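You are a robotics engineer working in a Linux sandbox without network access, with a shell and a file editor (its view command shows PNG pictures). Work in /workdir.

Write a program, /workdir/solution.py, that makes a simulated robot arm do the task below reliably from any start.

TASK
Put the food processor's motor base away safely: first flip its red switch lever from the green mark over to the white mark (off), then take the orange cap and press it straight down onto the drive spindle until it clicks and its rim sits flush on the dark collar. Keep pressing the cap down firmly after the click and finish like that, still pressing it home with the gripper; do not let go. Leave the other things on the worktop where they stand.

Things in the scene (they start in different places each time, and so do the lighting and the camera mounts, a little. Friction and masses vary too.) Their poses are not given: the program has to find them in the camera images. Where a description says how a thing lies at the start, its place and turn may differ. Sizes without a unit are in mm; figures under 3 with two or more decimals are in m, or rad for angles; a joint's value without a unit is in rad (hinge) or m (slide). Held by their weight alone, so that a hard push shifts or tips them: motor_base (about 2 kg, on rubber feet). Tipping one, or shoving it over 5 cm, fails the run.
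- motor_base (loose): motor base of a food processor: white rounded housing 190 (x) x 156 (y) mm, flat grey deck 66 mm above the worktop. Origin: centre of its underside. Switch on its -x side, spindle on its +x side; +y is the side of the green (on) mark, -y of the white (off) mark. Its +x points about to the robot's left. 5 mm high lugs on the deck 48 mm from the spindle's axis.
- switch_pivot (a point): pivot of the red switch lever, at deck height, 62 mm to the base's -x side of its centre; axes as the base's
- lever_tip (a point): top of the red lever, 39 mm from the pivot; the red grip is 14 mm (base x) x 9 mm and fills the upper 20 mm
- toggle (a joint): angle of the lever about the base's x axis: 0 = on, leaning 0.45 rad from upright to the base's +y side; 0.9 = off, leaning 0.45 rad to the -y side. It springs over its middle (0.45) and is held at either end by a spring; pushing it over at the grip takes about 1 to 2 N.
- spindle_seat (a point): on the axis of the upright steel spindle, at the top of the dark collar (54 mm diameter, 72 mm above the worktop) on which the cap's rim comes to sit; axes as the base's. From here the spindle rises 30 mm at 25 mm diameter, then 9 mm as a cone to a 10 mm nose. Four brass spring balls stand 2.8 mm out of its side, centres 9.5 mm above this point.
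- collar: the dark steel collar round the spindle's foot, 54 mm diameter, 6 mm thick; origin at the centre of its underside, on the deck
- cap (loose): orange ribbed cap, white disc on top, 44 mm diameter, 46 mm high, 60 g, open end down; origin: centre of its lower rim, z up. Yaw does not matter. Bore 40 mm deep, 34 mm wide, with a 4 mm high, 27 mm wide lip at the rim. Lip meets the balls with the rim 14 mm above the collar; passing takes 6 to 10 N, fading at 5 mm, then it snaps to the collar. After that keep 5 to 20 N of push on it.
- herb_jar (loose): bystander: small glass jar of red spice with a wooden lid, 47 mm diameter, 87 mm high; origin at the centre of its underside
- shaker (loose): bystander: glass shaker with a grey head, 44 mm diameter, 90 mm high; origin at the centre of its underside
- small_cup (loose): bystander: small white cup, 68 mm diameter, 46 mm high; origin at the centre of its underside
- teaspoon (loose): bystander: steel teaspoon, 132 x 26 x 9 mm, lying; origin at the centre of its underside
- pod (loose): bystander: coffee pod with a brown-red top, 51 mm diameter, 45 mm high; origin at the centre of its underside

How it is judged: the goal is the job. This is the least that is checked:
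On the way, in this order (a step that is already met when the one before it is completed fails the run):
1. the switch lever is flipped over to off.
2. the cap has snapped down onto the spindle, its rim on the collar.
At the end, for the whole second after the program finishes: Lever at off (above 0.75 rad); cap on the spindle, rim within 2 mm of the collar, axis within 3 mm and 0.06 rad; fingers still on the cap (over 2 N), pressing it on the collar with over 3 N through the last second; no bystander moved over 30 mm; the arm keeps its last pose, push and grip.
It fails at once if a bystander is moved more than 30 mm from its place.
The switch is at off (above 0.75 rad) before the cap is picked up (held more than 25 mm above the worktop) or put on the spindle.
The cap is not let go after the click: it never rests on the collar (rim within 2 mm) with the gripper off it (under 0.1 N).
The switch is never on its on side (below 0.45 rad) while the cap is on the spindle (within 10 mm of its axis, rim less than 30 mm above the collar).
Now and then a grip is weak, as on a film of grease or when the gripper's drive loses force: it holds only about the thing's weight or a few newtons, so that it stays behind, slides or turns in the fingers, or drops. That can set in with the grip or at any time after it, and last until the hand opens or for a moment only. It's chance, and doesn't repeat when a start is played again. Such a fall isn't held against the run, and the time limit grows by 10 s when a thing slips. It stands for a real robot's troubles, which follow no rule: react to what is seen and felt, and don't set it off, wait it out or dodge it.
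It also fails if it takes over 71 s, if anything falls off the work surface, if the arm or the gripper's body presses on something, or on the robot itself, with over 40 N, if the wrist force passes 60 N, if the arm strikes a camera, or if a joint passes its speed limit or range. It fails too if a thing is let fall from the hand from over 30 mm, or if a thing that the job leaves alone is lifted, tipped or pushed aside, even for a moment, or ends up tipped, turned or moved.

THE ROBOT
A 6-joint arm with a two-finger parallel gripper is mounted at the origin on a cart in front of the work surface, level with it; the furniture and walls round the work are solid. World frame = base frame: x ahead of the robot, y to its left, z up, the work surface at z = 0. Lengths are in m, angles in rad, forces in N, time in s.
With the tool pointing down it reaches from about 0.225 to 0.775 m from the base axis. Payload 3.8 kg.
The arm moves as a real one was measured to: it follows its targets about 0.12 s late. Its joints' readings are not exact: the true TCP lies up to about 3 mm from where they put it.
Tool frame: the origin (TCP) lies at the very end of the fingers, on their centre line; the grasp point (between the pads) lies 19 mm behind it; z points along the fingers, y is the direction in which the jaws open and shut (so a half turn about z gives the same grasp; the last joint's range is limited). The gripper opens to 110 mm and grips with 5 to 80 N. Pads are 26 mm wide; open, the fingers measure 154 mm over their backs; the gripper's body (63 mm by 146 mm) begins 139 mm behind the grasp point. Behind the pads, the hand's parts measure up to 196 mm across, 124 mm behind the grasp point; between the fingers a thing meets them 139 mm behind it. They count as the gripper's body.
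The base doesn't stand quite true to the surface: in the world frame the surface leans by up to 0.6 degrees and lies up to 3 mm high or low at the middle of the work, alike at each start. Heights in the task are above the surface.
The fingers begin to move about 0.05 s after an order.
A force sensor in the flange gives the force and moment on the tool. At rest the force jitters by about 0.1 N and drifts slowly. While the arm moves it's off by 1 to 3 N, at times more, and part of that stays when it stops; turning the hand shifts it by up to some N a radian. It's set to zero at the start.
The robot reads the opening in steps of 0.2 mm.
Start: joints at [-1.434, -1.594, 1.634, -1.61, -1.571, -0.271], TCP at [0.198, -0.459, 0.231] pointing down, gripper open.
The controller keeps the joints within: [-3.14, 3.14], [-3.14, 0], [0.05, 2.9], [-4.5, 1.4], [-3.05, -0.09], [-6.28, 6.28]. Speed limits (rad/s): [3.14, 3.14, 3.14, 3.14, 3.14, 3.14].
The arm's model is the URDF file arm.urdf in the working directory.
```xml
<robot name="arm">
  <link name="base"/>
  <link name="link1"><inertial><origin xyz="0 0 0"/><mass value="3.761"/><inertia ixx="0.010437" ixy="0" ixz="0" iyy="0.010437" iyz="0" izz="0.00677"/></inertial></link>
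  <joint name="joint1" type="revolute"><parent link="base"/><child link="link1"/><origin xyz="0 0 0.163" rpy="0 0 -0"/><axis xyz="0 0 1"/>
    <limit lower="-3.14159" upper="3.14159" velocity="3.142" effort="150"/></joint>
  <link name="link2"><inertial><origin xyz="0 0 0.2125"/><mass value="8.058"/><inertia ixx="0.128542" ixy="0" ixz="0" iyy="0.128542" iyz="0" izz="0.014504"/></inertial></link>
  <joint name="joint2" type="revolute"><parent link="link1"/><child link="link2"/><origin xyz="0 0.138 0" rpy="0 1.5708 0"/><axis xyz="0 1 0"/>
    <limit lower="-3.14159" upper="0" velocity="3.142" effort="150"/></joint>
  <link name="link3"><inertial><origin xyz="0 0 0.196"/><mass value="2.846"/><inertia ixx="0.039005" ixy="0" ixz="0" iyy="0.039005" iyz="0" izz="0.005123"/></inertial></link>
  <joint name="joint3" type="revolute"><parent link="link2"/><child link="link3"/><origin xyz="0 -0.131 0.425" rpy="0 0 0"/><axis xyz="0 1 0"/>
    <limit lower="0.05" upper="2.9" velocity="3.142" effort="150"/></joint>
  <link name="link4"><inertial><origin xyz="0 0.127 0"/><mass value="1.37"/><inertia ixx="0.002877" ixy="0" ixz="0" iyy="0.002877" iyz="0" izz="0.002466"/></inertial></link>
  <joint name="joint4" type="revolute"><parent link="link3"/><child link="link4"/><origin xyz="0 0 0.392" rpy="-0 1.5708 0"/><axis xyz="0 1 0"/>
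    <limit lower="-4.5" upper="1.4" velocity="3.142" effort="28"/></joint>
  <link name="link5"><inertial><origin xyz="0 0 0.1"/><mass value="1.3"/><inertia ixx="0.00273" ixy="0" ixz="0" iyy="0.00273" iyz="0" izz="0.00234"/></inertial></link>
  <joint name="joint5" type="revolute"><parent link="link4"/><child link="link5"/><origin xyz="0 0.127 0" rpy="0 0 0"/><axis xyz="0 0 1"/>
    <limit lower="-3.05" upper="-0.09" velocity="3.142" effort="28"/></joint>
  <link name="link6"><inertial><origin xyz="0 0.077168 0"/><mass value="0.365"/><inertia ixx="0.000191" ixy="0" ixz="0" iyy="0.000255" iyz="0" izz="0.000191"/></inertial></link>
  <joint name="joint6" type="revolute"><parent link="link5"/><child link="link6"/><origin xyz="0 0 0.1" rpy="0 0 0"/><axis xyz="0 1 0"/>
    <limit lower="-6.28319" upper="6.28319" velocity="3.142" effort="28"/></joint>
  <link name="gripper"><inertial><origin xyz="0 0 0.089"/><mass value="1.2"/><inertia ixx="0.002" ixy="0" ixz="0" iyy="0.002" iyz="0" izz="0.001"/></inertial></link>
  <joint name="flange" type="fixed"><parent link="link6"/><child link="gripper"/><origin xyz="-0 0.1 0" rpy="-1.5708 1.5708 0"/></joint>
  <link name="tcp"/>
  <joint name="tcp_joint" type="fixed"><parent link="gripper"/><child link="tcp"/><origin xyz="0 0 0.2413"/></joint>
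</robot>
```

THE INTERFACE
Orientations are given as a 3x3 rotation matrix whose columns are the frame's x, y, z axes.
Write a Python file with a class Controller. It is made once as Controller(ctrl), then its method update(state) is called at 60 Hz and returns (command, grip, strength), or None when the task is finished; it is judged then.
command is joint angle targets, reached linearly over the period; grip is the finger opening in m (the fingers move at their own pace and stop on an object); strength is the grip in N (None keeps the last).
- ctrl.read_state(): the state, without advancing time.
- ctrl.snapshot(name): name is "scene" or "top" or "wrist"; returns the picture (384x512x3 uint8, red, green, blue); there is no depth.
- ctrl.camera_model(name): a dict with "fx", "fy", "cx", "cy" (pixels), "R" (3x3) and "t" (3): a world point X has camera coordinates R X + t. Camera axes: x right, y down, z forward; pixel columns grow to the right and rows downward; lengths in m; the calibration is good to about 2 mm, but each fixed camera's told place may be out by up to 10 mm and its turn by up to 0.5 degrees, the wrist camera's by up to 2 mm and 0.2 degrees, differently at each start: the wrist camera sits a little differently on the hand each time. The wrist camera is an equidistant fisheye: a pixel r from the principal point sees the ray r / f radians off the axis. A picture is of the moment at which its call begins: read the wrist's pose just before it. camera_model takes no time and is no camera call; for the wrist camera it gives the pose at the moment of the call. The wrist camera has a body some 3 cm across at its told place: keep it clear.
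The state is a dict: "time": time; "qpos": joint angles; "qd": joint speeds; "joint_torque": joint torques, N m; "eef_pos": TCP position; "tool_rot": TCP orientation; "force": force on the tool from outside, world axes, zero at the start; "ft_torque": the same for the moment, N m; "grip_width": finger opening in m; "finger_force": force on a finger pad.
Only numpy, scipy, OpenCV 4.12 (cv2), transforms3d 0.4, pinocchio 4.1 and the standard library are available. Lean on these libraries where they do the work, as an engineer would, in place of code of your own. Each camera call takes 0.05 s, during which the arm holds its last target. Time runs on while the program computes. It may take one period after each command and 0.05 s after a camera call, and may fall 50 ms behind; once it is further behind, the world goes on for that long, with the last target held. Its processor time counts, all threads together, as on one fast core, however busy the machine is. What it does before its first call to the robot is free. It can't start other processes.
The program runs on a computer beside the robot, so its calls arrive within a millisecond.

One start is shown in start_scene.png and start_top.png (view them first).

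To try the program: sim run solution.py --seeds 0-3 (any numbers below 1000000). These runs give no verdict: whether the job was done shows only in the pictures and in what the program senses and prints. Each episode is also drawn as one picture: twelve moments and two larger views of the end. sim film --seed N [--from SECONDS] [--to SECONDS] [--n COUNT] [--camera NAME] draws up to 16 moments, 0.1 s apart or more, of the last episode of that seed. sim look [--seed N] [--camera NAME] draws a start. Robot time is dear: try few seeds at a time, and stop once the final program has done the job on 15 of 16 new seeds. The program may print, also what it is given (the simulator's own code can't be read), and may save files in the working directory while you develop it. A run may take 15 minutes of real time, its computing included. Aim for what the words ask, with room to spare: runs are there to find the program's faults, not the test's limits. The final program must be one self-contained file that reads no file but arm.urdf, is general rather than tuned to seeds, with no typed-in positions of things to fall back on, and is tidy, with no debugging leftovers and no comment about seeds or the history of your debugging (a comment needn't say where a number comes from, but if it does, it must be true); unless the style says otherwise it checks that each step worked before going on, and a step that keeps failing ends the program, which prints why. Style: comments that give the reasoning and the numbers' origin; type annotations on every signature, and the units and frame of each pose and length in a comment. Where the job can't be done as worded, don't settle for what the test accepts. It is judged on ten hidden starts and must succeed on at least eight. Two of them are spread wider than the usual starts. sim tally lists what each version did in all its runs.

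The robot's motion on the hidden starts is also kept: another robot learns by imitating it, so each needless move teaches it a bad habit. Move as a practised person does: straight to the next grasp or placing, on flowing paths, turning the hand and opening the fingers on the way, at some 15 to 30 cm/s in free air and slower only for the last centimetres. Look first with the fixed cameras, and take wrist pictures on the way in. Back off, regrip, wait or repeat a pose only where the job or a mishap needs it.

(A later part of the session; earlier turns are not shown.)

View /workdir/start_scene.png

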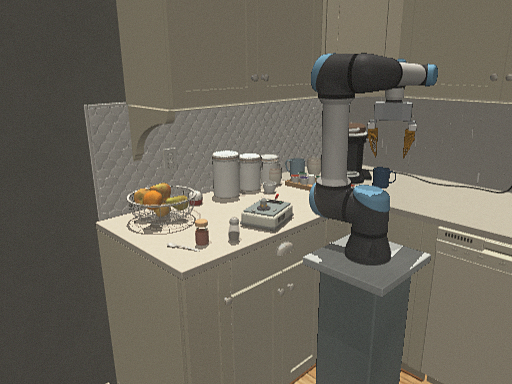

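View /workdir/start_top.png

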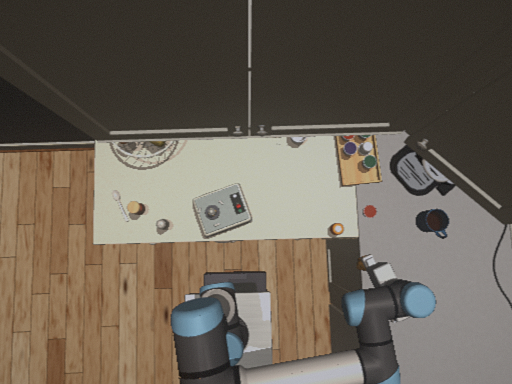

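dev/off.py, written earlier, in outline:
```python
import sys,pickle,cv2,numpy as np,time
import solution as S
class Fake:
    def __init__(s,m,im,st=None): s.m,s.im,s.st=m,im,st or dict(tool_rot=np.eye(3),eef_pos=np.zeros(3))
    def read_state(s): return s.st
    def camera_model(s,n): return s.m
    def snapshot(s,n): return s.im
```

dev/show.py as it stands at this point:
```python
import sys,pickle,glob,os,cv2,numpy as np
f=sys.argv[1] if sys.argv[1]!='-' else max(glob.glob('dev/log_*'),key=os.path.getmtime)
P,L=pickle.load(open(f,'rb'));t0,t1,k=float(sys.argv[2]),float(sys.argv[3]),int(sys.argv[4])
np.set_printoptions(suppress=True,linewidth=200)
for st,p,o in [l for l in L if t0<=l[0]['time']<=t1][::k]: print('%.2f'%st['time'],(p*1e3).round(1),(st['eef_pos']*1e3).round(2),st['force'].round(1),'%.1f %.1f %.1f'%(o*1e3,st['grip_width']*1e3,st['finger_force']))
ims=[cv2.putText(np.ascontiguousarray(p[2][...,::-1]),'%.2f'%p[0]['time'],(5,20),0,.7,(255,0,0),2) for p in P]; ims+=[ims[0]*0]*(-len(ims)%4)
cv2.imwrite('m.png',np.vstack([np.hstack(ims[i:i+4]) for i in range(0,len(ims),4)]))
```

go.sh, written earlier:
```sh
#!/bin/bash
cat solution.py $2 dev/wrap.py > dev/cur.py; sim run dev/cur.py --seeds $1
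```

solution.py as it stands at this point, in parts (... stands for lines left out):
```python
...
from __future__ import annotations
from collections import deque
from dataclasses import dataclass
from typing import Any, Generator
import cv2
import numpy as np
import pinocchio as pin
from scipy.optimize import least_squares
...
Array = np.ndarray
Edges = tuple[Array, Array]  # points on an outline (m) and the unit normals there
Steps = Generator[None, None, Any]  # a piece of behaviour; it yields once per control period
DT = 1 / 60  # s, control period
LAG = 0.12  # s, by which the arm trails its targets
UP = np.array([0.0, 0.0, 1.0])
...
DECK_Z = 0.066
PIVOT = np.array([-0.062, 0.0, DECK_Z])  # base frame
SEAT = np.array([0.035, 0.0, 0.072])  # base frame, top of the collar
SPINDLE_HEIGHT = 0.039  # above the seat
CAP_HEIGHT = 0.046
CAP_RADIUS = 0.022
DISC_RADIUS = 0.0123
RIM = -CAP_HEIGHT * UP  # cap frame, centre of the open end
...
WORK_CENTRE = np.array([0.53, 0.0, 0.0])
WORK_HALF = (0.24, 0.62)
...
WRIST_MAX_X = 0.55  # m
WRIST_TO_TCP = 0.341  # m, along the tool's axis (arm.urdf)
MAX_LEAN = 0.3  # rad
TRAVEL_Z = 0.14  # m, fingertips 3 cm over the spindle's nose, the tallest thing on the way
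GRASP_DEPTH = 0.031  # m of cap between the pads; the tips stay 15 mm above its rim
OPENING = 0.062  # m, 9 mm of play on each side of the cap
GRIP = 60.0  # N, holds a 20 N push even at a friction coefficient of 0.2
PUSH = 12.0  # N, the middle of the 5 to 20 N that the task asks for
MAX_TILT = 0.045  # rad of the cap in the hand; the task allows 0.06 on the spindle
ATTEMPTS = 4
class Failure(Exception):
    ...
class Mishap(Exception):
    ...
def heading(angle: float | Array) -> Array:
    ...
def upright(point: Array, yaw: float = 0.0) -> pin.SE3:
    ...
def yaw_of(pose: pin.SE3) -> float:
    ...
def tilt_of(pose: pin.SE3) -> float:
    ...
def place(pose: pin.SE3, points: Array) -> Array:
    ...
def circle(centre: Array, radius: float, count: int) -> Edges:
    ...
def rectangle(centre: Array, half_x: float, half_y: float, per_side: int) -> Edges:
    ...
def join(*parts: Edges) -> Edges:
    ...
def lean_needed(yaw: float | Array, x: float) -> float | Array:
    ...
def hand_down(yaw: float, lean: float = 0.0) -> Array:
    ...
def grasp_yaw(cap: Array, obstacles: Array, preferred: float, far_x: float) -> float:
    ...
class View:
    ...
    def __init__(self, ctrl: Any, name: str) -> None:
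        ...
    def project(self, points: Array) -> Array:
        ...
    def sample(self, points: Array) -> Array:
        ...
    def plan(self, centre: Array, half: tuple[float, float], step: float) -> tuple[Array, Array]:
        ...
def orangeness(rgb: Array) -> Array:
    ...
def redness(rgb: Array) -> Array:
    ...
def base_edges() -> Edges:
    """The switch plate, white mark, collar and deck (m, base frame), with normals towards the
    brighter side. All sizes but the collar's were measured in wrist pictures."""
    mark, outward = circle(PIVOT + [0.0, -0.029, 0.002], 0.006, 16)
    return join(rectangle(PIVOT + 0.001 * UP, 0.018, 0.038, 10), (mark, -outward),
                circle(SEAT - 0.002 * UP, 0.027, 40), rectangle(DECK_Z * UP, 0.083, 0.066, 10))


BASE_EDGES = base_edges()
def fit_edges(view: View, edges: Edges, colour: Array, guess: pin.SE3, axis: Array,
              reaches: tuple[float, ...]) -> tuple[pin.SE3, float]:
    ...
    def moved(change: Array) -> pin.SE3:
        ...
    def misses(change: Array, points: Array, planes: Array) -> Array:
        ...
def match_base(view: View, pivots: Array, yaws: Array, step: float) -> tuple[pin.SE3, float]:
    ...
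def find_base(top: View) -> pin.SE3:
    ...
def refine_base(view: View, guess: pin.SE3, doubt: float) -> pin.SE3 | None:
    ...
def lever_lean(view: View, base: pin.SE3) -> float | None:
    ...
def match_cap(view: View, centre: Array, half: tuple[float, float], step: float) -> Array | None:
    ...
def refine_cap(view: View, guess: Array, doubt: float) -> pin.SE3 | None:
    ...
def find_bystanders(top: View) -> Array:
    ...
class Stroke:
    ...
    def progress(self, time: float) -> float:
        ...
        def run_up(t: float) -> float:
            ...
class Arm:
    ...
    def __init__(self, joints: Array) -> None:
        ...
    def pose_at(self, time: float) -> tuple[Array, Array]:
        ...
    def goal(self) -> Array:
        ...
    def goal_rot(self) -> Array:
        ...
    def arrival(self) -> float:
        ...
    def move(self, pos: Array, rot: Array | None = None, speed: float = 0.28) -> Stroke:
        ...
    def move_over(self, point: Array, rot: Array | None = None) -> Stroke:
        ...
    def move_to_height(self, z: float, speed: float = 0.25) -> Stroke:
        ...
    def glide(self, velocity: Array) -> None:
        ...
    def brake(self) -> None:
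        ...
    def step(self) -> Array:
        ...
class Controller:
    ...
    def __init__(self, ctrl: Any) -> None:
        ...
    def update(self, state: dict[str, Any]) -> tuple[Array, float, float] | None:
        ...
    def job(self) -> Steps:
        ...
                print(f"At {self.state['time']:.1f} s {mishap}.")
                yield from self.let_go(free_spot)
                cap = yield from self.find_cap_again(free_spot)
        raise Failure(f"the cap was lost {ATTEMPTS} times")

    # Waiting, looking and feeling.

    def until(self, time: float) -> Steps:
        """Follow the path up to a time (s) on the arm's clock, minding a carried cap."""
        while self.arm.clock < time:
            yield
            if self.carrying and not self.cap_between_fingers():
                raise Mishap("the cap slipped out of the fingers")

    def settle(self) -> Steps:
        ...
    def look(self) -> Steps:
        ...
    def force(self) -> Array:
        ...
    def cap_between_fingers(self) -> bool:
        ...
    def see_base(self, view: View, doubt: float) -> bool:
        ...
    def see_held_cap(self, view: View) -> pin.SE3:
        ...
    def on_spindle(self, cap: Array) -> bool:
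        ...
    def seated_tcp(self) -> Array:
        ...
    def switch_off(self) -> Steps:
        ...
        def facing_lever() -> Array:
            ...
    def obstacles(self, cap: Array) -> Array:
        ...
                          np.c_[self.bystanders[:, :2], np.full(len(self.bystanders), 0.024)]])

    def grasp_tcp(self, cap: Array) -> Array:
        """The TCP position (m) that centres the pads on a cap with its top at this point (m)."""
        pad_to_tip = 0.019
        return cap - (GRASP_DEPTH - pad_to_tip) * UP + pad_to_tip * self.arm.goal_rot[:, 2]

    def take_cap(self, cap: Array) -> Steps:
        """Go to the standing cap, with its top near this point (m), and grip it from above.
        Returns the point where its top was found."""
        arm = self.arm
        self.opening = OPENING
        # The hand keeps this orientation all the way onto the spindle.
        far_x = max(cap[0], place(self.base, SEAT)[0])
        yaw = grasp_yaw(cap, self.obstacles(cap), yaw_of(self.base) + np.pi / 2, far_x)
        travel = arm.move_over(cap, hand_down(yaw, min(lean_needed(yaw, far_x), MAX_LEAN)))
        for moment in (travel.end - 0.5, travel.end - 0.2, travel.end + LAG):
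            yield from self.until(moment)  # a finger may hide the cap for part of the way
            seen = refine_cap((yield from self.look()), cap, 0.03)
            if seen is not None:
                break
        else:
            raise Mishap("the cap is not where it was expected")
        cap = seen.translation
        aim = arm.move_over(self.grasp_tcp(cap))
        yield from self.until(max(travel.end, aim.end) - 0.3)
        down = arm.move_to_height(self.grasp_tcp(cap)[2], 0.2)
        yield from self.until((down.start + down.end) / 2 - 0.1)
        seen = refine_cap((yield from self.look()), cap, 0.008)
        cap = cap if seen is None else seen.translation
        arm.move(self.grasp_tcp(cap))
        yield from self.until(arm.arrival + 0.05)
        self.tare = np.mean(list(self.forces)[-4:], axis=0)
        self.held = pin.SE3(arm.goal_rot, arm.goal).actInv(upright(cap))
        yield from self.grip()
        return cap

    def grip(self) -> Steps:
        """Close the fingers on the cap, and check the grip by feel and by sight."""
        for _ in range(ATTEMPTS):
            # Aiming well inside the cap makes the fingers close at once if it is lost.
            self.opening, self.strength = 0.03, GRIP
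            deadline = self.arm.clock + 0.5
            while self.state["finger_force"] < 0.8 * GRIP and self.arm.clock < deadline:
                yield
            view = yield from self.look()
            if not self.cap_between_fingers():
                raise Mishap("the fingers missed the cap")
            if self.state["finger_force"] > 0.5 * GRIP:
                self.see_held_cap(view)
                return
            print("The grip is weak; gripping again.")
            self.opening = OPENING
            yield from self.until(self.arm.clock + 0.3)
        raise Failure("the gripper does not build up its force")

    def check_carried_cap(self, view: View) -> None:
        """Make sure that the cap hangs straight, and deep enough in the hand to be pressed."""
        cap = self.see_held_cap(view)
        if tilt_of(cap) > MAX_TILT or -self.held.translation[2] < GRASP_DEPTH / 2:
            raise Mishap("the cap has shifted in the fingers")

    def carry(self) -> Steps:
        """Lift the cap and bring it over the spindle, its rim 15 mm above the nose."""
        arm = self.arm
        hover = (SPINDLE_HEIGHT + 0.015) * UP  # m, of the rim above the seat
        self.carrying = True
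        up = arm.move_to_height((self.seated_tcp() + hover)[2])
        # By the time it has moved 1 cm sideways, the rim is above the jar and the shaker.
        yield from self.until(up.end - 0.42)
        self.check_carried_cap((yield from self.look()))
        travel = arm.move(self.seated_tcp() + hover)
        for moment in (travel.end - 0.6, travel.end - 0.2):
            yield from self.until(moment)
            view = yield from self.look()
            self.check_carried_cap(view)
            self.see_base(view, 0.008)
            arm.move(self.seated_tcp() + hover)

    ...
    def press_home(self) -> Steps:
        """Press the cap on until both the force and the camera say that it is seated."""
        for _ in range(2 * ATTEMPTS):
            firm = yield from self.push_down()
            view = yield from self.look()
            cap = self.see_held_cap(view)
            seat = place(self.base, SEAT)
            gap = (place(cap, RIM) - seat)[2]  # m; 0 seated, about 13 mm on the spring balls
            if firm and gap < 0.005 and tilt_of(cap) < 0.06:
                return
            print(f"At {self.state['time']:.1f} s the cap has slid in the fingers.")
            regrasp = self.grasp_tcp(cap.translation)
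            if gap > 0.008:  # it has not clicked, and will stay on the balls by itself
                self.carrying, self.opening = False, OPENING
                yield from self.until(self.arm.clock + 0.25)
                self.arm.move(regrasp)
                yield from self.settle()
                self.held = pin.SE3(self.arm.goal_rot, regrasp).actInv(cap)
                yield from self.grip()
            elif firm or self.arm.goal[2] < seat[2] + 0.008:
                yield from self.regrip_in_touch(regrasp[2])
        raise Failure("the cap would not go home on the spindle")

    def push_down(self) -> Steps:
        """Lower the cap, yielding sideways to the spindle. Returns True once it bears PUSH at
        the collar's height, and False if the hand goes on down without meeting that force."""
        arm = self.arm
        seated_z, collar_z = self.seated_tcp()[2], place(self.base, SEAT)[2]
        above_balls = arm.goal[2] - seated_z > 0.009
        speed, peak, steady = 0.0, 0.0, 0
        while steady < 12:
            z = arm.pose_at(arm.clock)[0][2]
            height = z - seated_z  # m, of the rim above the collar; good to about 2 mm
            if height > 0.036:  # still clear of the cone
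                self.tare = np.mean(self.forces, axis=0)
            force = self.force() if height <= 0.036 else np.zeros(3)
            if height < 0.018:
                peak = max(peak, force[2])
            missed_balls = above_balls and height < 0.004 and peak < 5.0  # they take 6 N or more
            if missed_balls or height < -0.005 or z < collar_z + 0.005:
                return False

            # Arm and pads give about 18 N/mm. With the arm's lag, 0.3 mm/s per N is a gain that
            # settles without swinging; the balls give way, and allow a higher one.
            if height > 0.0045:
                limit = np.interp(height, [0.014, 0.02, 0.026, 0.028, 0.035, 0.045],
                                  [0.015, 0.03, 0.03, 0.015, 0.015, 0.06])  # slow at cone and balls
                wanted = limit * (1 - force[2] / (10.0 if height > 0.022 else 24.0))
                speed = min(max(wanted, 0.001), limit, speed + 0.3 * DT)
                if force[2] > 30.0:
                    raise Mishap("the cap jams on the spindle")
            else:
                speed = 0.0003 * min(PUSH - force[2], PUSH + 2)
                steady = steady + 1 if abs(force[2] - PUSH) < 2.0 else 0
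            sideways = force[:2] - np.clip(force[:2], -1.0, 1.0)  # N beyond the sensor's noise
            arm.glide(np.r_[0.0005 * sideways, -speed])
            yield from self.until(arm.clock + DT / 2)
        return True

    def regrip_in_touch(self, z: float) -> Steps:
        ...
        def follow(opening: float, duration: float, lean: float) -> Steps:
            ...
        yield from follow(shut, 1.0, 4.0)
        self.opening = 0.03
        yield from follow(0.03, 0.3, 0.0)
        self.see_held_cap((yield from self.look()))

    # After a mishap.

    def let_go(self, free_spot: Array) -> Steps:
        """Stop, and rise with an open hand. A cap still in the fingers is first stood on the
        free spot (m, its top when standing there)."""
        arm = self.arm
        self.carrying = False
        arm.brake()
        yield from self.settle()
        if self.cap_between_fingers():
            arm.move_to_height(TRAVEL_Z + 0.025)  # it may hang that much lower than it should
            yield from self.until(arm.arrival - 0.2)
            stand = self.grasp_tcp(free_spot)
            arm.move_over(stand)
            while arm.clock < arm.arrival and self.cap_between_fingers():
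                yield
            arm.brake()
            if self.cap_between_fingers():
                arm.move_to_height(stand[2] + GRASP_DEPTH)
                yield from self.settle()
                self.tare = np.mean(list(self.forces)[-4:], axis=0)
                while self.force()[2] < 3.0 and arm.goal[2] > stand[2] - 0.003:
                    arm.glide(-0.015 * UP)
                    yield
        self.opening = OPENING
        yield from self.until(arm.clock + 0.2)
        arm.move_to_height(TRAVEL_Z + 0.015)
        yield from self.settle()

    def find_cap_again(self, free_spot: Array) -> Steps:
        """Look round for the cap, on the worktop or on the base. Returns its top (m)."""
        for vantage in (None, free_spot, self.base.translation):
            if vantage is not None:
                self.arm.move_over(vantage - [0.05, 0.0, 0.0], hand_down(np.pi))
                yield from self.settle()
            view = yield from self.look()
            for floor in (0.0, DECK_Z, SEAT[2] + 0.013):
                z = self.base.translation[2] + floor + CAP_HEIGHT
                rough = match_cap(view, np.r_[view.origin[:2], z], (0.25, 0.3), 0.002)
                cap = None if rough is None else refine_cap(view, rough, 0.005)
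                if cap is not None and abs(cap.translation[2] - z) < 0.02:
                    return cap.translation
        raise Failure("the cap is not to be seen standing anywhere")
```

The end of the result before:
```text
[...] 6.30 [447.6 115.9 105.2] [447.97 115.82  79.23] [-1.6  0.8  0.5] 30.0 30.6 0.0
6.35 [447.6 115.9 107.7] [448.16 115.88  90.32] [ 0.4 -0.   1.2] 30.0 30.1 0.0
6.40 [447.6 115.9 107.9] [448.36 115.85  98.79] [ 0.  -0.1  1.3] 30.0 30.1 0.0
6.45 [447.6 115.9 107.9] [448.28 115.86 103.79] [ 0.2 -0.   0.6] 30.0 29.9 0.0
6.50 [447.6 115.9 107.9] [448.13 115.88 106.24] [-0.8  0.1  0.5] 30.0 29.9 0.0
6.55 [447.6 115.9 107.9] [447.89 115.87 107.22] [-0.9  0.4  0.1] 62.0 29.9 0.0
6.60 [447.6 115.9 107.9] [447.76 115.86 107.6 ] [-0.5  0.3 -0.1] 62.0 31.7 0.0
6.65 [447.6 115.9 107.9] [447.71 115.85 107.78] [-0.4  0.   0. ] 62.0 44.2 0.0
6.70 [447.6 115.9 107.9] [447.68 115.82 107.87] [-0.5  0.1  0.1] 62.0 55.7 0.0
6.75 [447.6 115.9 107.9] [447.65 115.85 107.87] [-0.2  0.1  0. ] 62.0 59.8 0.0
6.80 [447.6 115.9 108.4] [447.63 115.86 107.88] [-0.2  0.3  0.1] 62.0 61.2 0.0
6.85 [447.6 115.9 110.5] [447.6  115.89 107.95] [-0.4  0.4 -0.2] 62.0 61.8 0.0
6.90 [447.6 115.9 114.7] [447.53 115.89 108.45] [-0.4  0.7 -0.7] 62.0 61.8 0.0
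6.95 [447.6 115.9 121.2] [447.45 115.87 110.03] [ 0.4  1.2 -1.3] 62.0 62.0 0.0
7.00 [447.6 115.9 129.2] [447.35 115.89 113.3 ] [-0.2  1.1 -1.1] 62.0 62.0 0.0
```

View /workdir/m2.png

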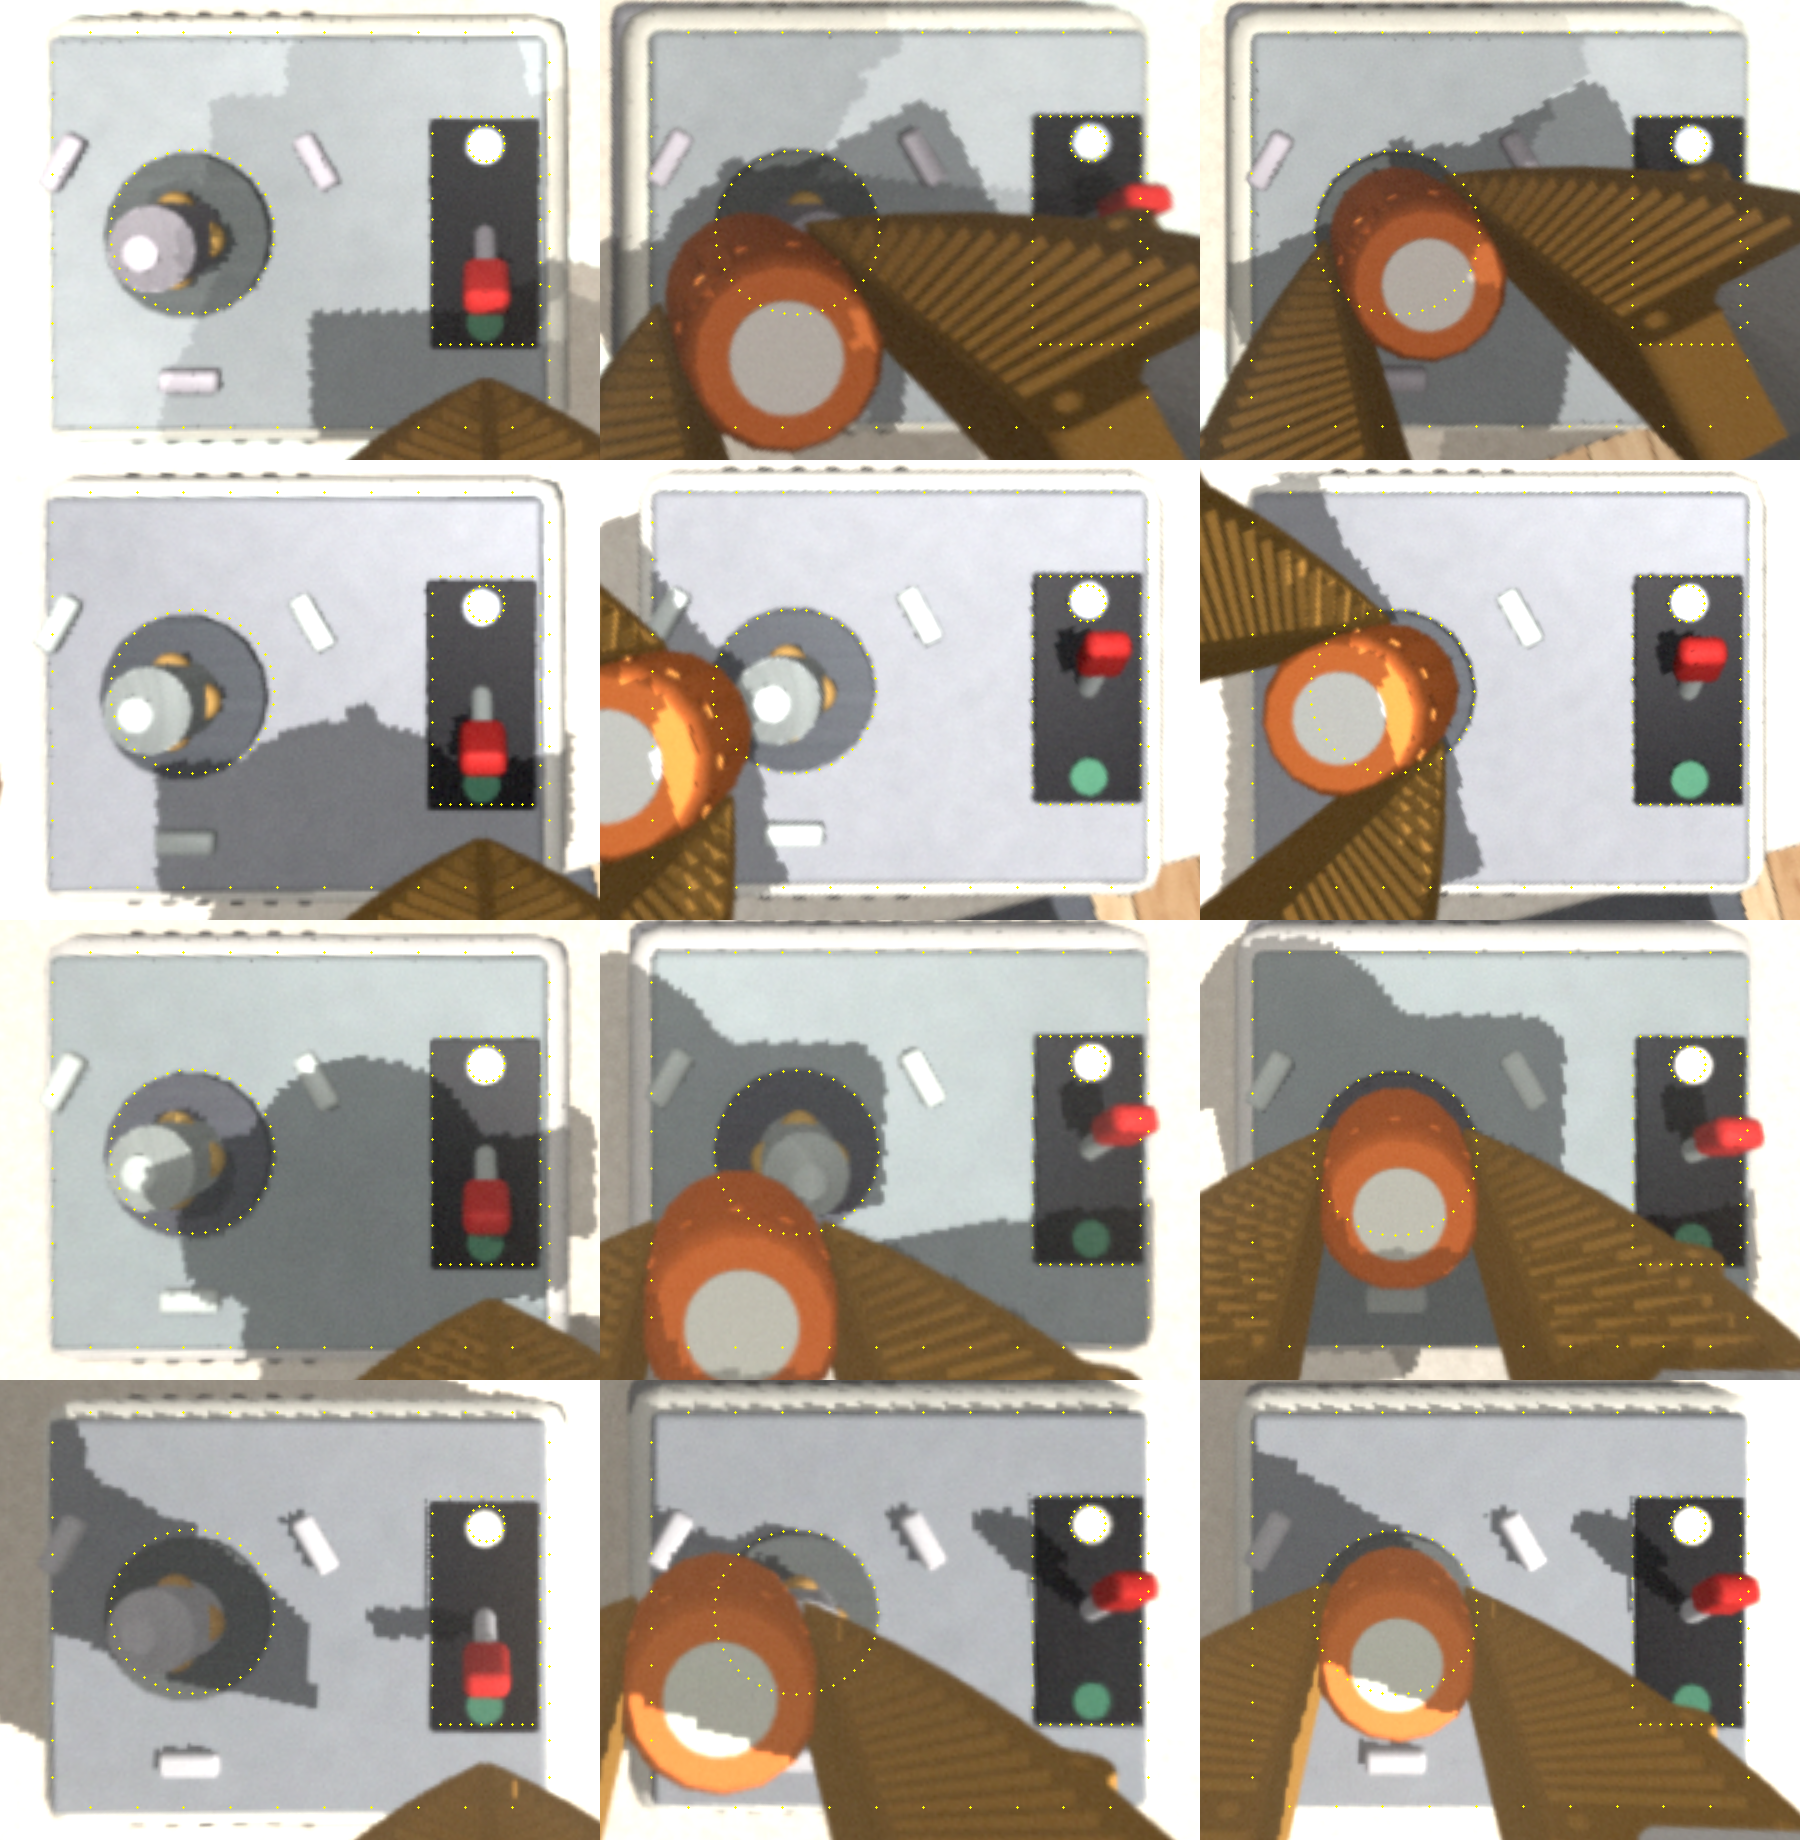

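```bash
cd /workdir; cat > dev/bias2.py <<'E'
import sys,glob;sys.path.insert(0,'dev')
from off import *
np.set_printoptions(suppress=True,precision=2,linewidth=200)
from solution import *
D=[]
for f in sorted(glob.glob('dev/log_*'))[:5]:
    P,L=pickle.load(open(f,'rb'));V=[View(Fake(m,im,st),n) for st,m,im,n in P]
    cap=refine_cap(V[-1],V[-1].hand.act(np.array([0,0,-.032])),.01);seat=place(cap,RIM)
    b=refine_base(V[2],find_base(V[0]),.03);gt=upright(seat,yaw_of(b))*upright(-SEAT)
    D+=[(V[i],gt,i) for i in (1,2,3,-3,-2,-1)]
def model(v):
    px,pa,pb,my,mr,cr,da,db=v*1e-3
    mark,o=circle(np.array([px,-my,.068]),mr,16)
    return join(rectangle(np.array([px,0,.067]),pa,pb,10),(mark,-o),circle(SEAT-.002*UP,cr,40),rectangle(DECK_Z*UP,da,db,10))
v=np.array([-62,18,38,29,6,27,83,66.])
obs=[]
for view,gt,i in D:
    p,_=fit_edges(view,model(v),np.full(3,1/3),gt,UP,(.004,.002));X,N=model(v);X=place(p,X);N=N@p.rotation.T
    s=np.linspace(-.0015,.0015,31);rgb=view.sample(X[:,None]+s[:,None]*N[:,None]);pr=cv2.GaussianBlur(rgb.mean(2),(11,1),2.5)
    r=(pr[:,6:]-pr[:,:-6])/(pr.mean(1)[:,None]+10);k=r.argmax(1);ok=(r.max(1)>.04)&(k>0)&(k<r.shape[1]-1)
    pl=np.cross(X+s[k+3,None]*N-view.origin,np.cross(UP,N));pl/=np.linalg.norm(pl,axis=1,keepdims=True);obs.append((view.origin,pl,ok,gt))
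def res(x):
    M=model(x[:8])[0];return np.concatenate([1e3*((place(gt*upright([a*1e-3,b*1e-3,0],c*.01),M)-o)*pl).sum(1)[ok] for (o,pl,ok,gt),(a,b,c) in zip(obs,x[8:].reshape(-1,3))])
x=least_squares(res,np.r_[v,np.zeros(3*len(obs))],loss='cauchy',f_scale=.3,max_nfev=30).x;print(x[:8])
for vv in (v,x[:8].round(1)):
  E=np.array([gt.actInv(place(fit_edges(view,model(vv),np.full(3,1/3),gt,UP,(.004,.002))[0],SEAT))-SEAT for view,gt,i in D]).reshape(5,6,3)*1e3
  print(np.c_[E.mean(0),E.std(0)])
E
python3 dev/bias2.py
```

```text
[-62.64  18.22  38.34  29.1    6.24  27.35  83.31  66.32]
[[ 1.33  2.57  1.49  0.45  0.55  0.17]
 [ 0.78  1.41  1.9   0.53  0.53  0.68]
 [ 0.06  1.49  1.42  0.55  0.51  0.44]
 [ 1.54 -1.86  2.29  0.89  1.01  1.38]
 [ 0.38 -0.78  2.8   0.49  0.5   0.78]
 [-0.23 -0.32  2.11  0.31  0.2   0.85]]
[[ 2.58  2.54 -0.33  0.4   0.52  0.2 ]
 [ 1.28  1.59  0.42  0.55  0.48  0.58]
 [ 0.58  1.87  0.13  0.56  0.52  0.36]
 [ 0.68 -1.68  0.18  0.61  0.98  1.12]
 [ 0.26 -0.46  0.95  0.42  0.63  0.88]
 [-0.23  0.09  0.74  0.22  0.18  0.72]]
```

```bash
cd /workdir; python3 - <<'E'
s=open('solution.py').read()
def rep(a,b):
    global s
    assert s.count(a)==1,a
    s=s.replace(a,b)
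rep('''    brighter side. All sizes but the collar's were measured in wrist pictures."""
    mark, outward = circle(PIVOT + [0.0, -0.029, 0.002], 0.006, 16)
    return join(rectangle(PIVOT + 0.001 * UP, 0.018, 0.038, 10), (mark, -outward),
                circle(SEAT - 0.002 * UP, 0.027, 40), rectangle(DECK_Z * UP, 0.083, 0.066, 10))
''','''    brighter side. The sizes are those that they appear to have in wrist pictures."""
    plate = np.array([-0.0626, 0.0, DECK_Z + 0.001])
    mark, outward = circle(plate + [0.0, -0.0291, 0.001], 0.0062, 16)
    return join(rectangle(plate, 0.0182, 0.0383, 10), (mark, -outward),
                circle(SEAT - 0.002 * UP, 0.0273, 40), rectangle(DECK_Z * UP, 0.0833, 0.0663, 10))
''')
a=s.index('    def take_cap('); b=s.index('    def check_carried_cap')
s=s[:a]+'''    def take_cap(self, cap: Array) -> Steps:
        """Grip the standing cap, with its top near this point (m), from above, and check the
        grip by feel and by sight. Returns the point where its top was found."""
        arm = self.arm
        self.opening = OPENING
        between_fingers = np.hypot(*(self.grasp_tcp(cap) - arm.goal)[:2]) < 0.008
        if not between_fingers:
            cap = yield from self.approach_cap(cap)
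        arm.move(self.grasp_tcp(cap), speed=0.2)
        yield from self.until(arm.arrival + 0.05)
        self.tare = np.mean(list(self.forces)[-4:], axis=0)
        self.held = pin.SE3(arm.goal_rot, arm.goal).actInv(upright(cap))
        # Aiming well inside the cap makes the fingers close at once if it is lost.
        self.opening, self.strength = 0.03, GRIP
        deadline = arm.clock + 0.5
        while self.state["finger_force"] < 0.8 * GRIP and arm.clock < deadline:
            yield
        view = yield from self.look()
        if not self.cap_between_fingers():
            raise Mishap("the fingers missed the cap")
        self.see_held_cap(view)
        return cap

    def approach_cap(self, cap: Array) -> Steps:
        """Come down on the cap, with its top near this point (m), looking at it on the way.
        Returns the point where its top was found, while the hand is still descending."""
        arm = self.arm
        if arm.goal[2] < TRAVEL_Z - 0.005:
            yield from self.until(arm.move_to_height(TRAVEL_Z).end - 0.25)
        # The hand keeps this orientation all the way onto the spindle.
        far_x = max(cap[0], place(self.base, SEAT)[0])
        yaw = grasp_yaw(cap, self.obstacles(cap), yaw_of(self.base) + np.pi / 2, far_x)
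        travel = arm.move_over(cap, hand_down(yaw, min(lean_needed(yaw, far_x), MAX_LEAN)))
        for moment in (travel.end - 0.5, travel.end - 0.2, travel.end + LAG):
            yield from self.until(moment)  # a finger may hide the cap for part of the way
            seen = refine_cap((yield from self.look()), cap, 0.03)
            if seen is not None:
                break
        else:
            raise Mishap("the cap is not where it was expected")
        cap = seen.translation
        arm.move_over(self.grasp_tcp(cap))
        yield from self.until(arm.arrival - 0.3)
        down = arm.move_to_height(self.grasp_tcp(cap)[2], 0.2)
        yield from self.until((down.start + down.end) / 2 - 0.1)
        seen = refine_cap((yield from self.look()), cap, 0.008)
        return cap if seen is None else seen.translation

'''+s[b:]
rep('''        yield from self.until(up.end - 0.42)
        self.check''','''        while arm.clock < up.end - 0.42:
            if self.state["finger_force"] < GRIP / 2:  # better regripped here than carried off
                raise Mishap("the grip went weak")
            yield from self.next_period()
        self.check''')
rep('''        while self.arm.clock < time:
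            yield
            if self.carrying and not self.cap_between_fingers():
                raise Mishap("the cap slipped out of the fingers")
''','''        while self.arm.clock < time:
            yield from self.next_period()
''')
rep('''    def until(self, time: float) -> Steps:
        """Follow the path up to a time (s) on the arm's clock, minding a carried cap."""
''','''    def next_period(self) -> Steps:
        """Let one period pass, minding a carried cap."""
        yield
        if self.carrying and not self.cap_between_fingers():
            raise Mishap("the cap slipped out of the fingers")

    def until(self, time: float) -> Steps:
        """Follow the path up to a time (s) on the arm's clock."""
''')
rep("yield from self.until(arm.clock + DT / 2)","yield from self.next_period()")
rep("(travel.end - 0.6, travel.end - 0.2):","(travel.end - 0.6, travel.end - 0.12):")
rep('''                self.arm.move(regrasp)
                yield from self.settle()
                self.held = pin.SE3(self.arm.goal_rot, regrasp).actInv(cap)
                yield from self.grip()
''','''                yield from self.take_cap(cap.translation)
''')
rep('''            regrasp = self.grasp_tcp(cap.translation)
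''','')
rep("self.regrip_in_touch(regrasp[2])","self.regrip_in_touch(self.grasp_tcp(cap.translation)[2])")
a=s.index('    def let_go(')
s=s[:a]+'''    def let_go(self, free_spot: Array) -> Steps:
        """Stop and open the hand. A cap still in the fingers is first stood down: where it is
        if it has hardly been lifted, or else on the free spot (m, its top when standing there)."""
        arm = self.arm
        self.carrying = False
        arm.brake()
        yield from self.settle()
        stand = self.grasp_tcp(free_spot)
        if self.cap_between_fingers() and np.hypot(*(stand - arm.goal)[:2]) > 0.01:
            arm.move_to_height(TRAVEL_Z + 0.025)  # it may hang that much lower than it should
            yield from self.until(arm.arrival - 0.2)
            arm.move_over(stand)
            while arm.clock < arm.arrival and self.cap_between_fingers():
                yield
            arm.brake()
        if self.cap_between_fingers():
            arm.move_to_height(min(arm.goal[2], stand[2] + GRASP_DEPTH))
            yield from self.settle()
            self.tare = np.mean(list(self.forces)[-4:], axis=0)
            while self.force()[2] < 3.0 and arm.goal[2] > stand[2]:
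                arm.glide(-0.02 * UP)
                yield
        self.opening = OPENING
        yield from self.until(arm.clock + 0.3)

    def find_cap_again(self, free_spot: Array) -> Steps:
        """Look round for the cap, on the worktop or on the base. Returns its top (m)."""
        arm = self.arm
        for vantage in (None, arm.goal, free_spot, self.base.translation):
            if vantage is not None:
                yield from self.until(arm.move_to_height(TRAVEL_Z + 0.015).end - 0.2)
                arm.move_over(vantage - [0.05, 0.0, 0.0], hand_down(np.pi))
                yield from self.settle()
            view = yield from self.look()
            for floor in (0.0, DECK_Z, SEAT[2] + 0.013):
                z = self.base.translation[2] + floor + CAP_HEIGHT
                rough = match_cap(view, np.r_[view.origin[:2], z], (0.25, 0.3), 0.002)
                cap = None if rough is None else refine_cap(view, rough, 0.005)
                if cap is not None and abs(cap.translation[2] - z) < 0.02:
                    return cap.translation
        raise Failure("the cap is not to be seen standing anywhere")
'''
open('solution.py','w').write(s)
E
cat > dev/inj_drop.py <<'E'

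# ---- dev: injected drops: distance to the spindle (m) at which the fingers go slack ----
_Plain = Controller
class Controller(_Plain):
    plan=[0.25,0.14,0.06]; slack=0
    def update(s, st):
        r=super().update(st)
        if r is None: return r
        if s.carrying and s.plan and st['eef_pos'][2]>0.11 and s.slack==0 and np.hypot(*(st['eef_pos']-place(s.base,SEAT))[:2])<s.plan[0]:
            print('INJECT drop',s.plan.pop(0),round(st['time'],2)); s.slack=14
        if s.slack: s.slack-=1; return r[0],0.045,r[2]
        return r
E
dev/go.sh 2 dev/inj_drop.py; python3 dev/show.py - 0 0 1
```

View /workdir/m.png

```text
seed 2: ran (13.51 s, 0.07 s of it while the program computed)
  peaks (forces smoothed over 0.04 s; joint_speed as a share of its limit): {'wrist_N': 3.32, 'joint_speed': 0.3}
  printed:
      base [491.8  -3.4  -0.4] yaw 72.3 sup 0.77
      base [492.1  -5.6  -0.4] yaw 72.3 sup 0.88
      lever -0.375
      guess [485.9 290.1  45.6] yaw 160 nearest 64
      cap [484.4 291.2  47.5] tilt 0.6 sup 0.90 tool [29.8 98.9 92.6] rim [ 30.1  99.2 138.6]
      cap [484.6 289.9  43.3] tilt 0.4 sup 1.00 tool [-0.2 -0.8 71.6] rim [  0.2  -0.9 117.6]
      cap [484.7 290.1  45.5] tilt 0.4 sup 1.00 tool [ -0.1   0.2 -33.2] rim [-0.5  0.2 12.8]
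      cap [484.8 290.1  98.1] tilt 0.2 sup 1.00 tool [ -0.    0.2 -32.9] rim [ 0.   0.2 13.1]
    INJECT drop 0.25 7.01
    At 7.4 s the cap slipped out of the fingers.
    Stopped: the cap is not to be seen standing anywhere.
    LOG dev/log_226474.pkl t 12.16
seed 2 drawn, picture: /workdir/pics/film_8_2.png
1 run
0.00 [ 198.3 -459.   231.1] [ 198.31 -458.97  231.08] [0. 0. 0.] 0.0 110.4 0.0
```

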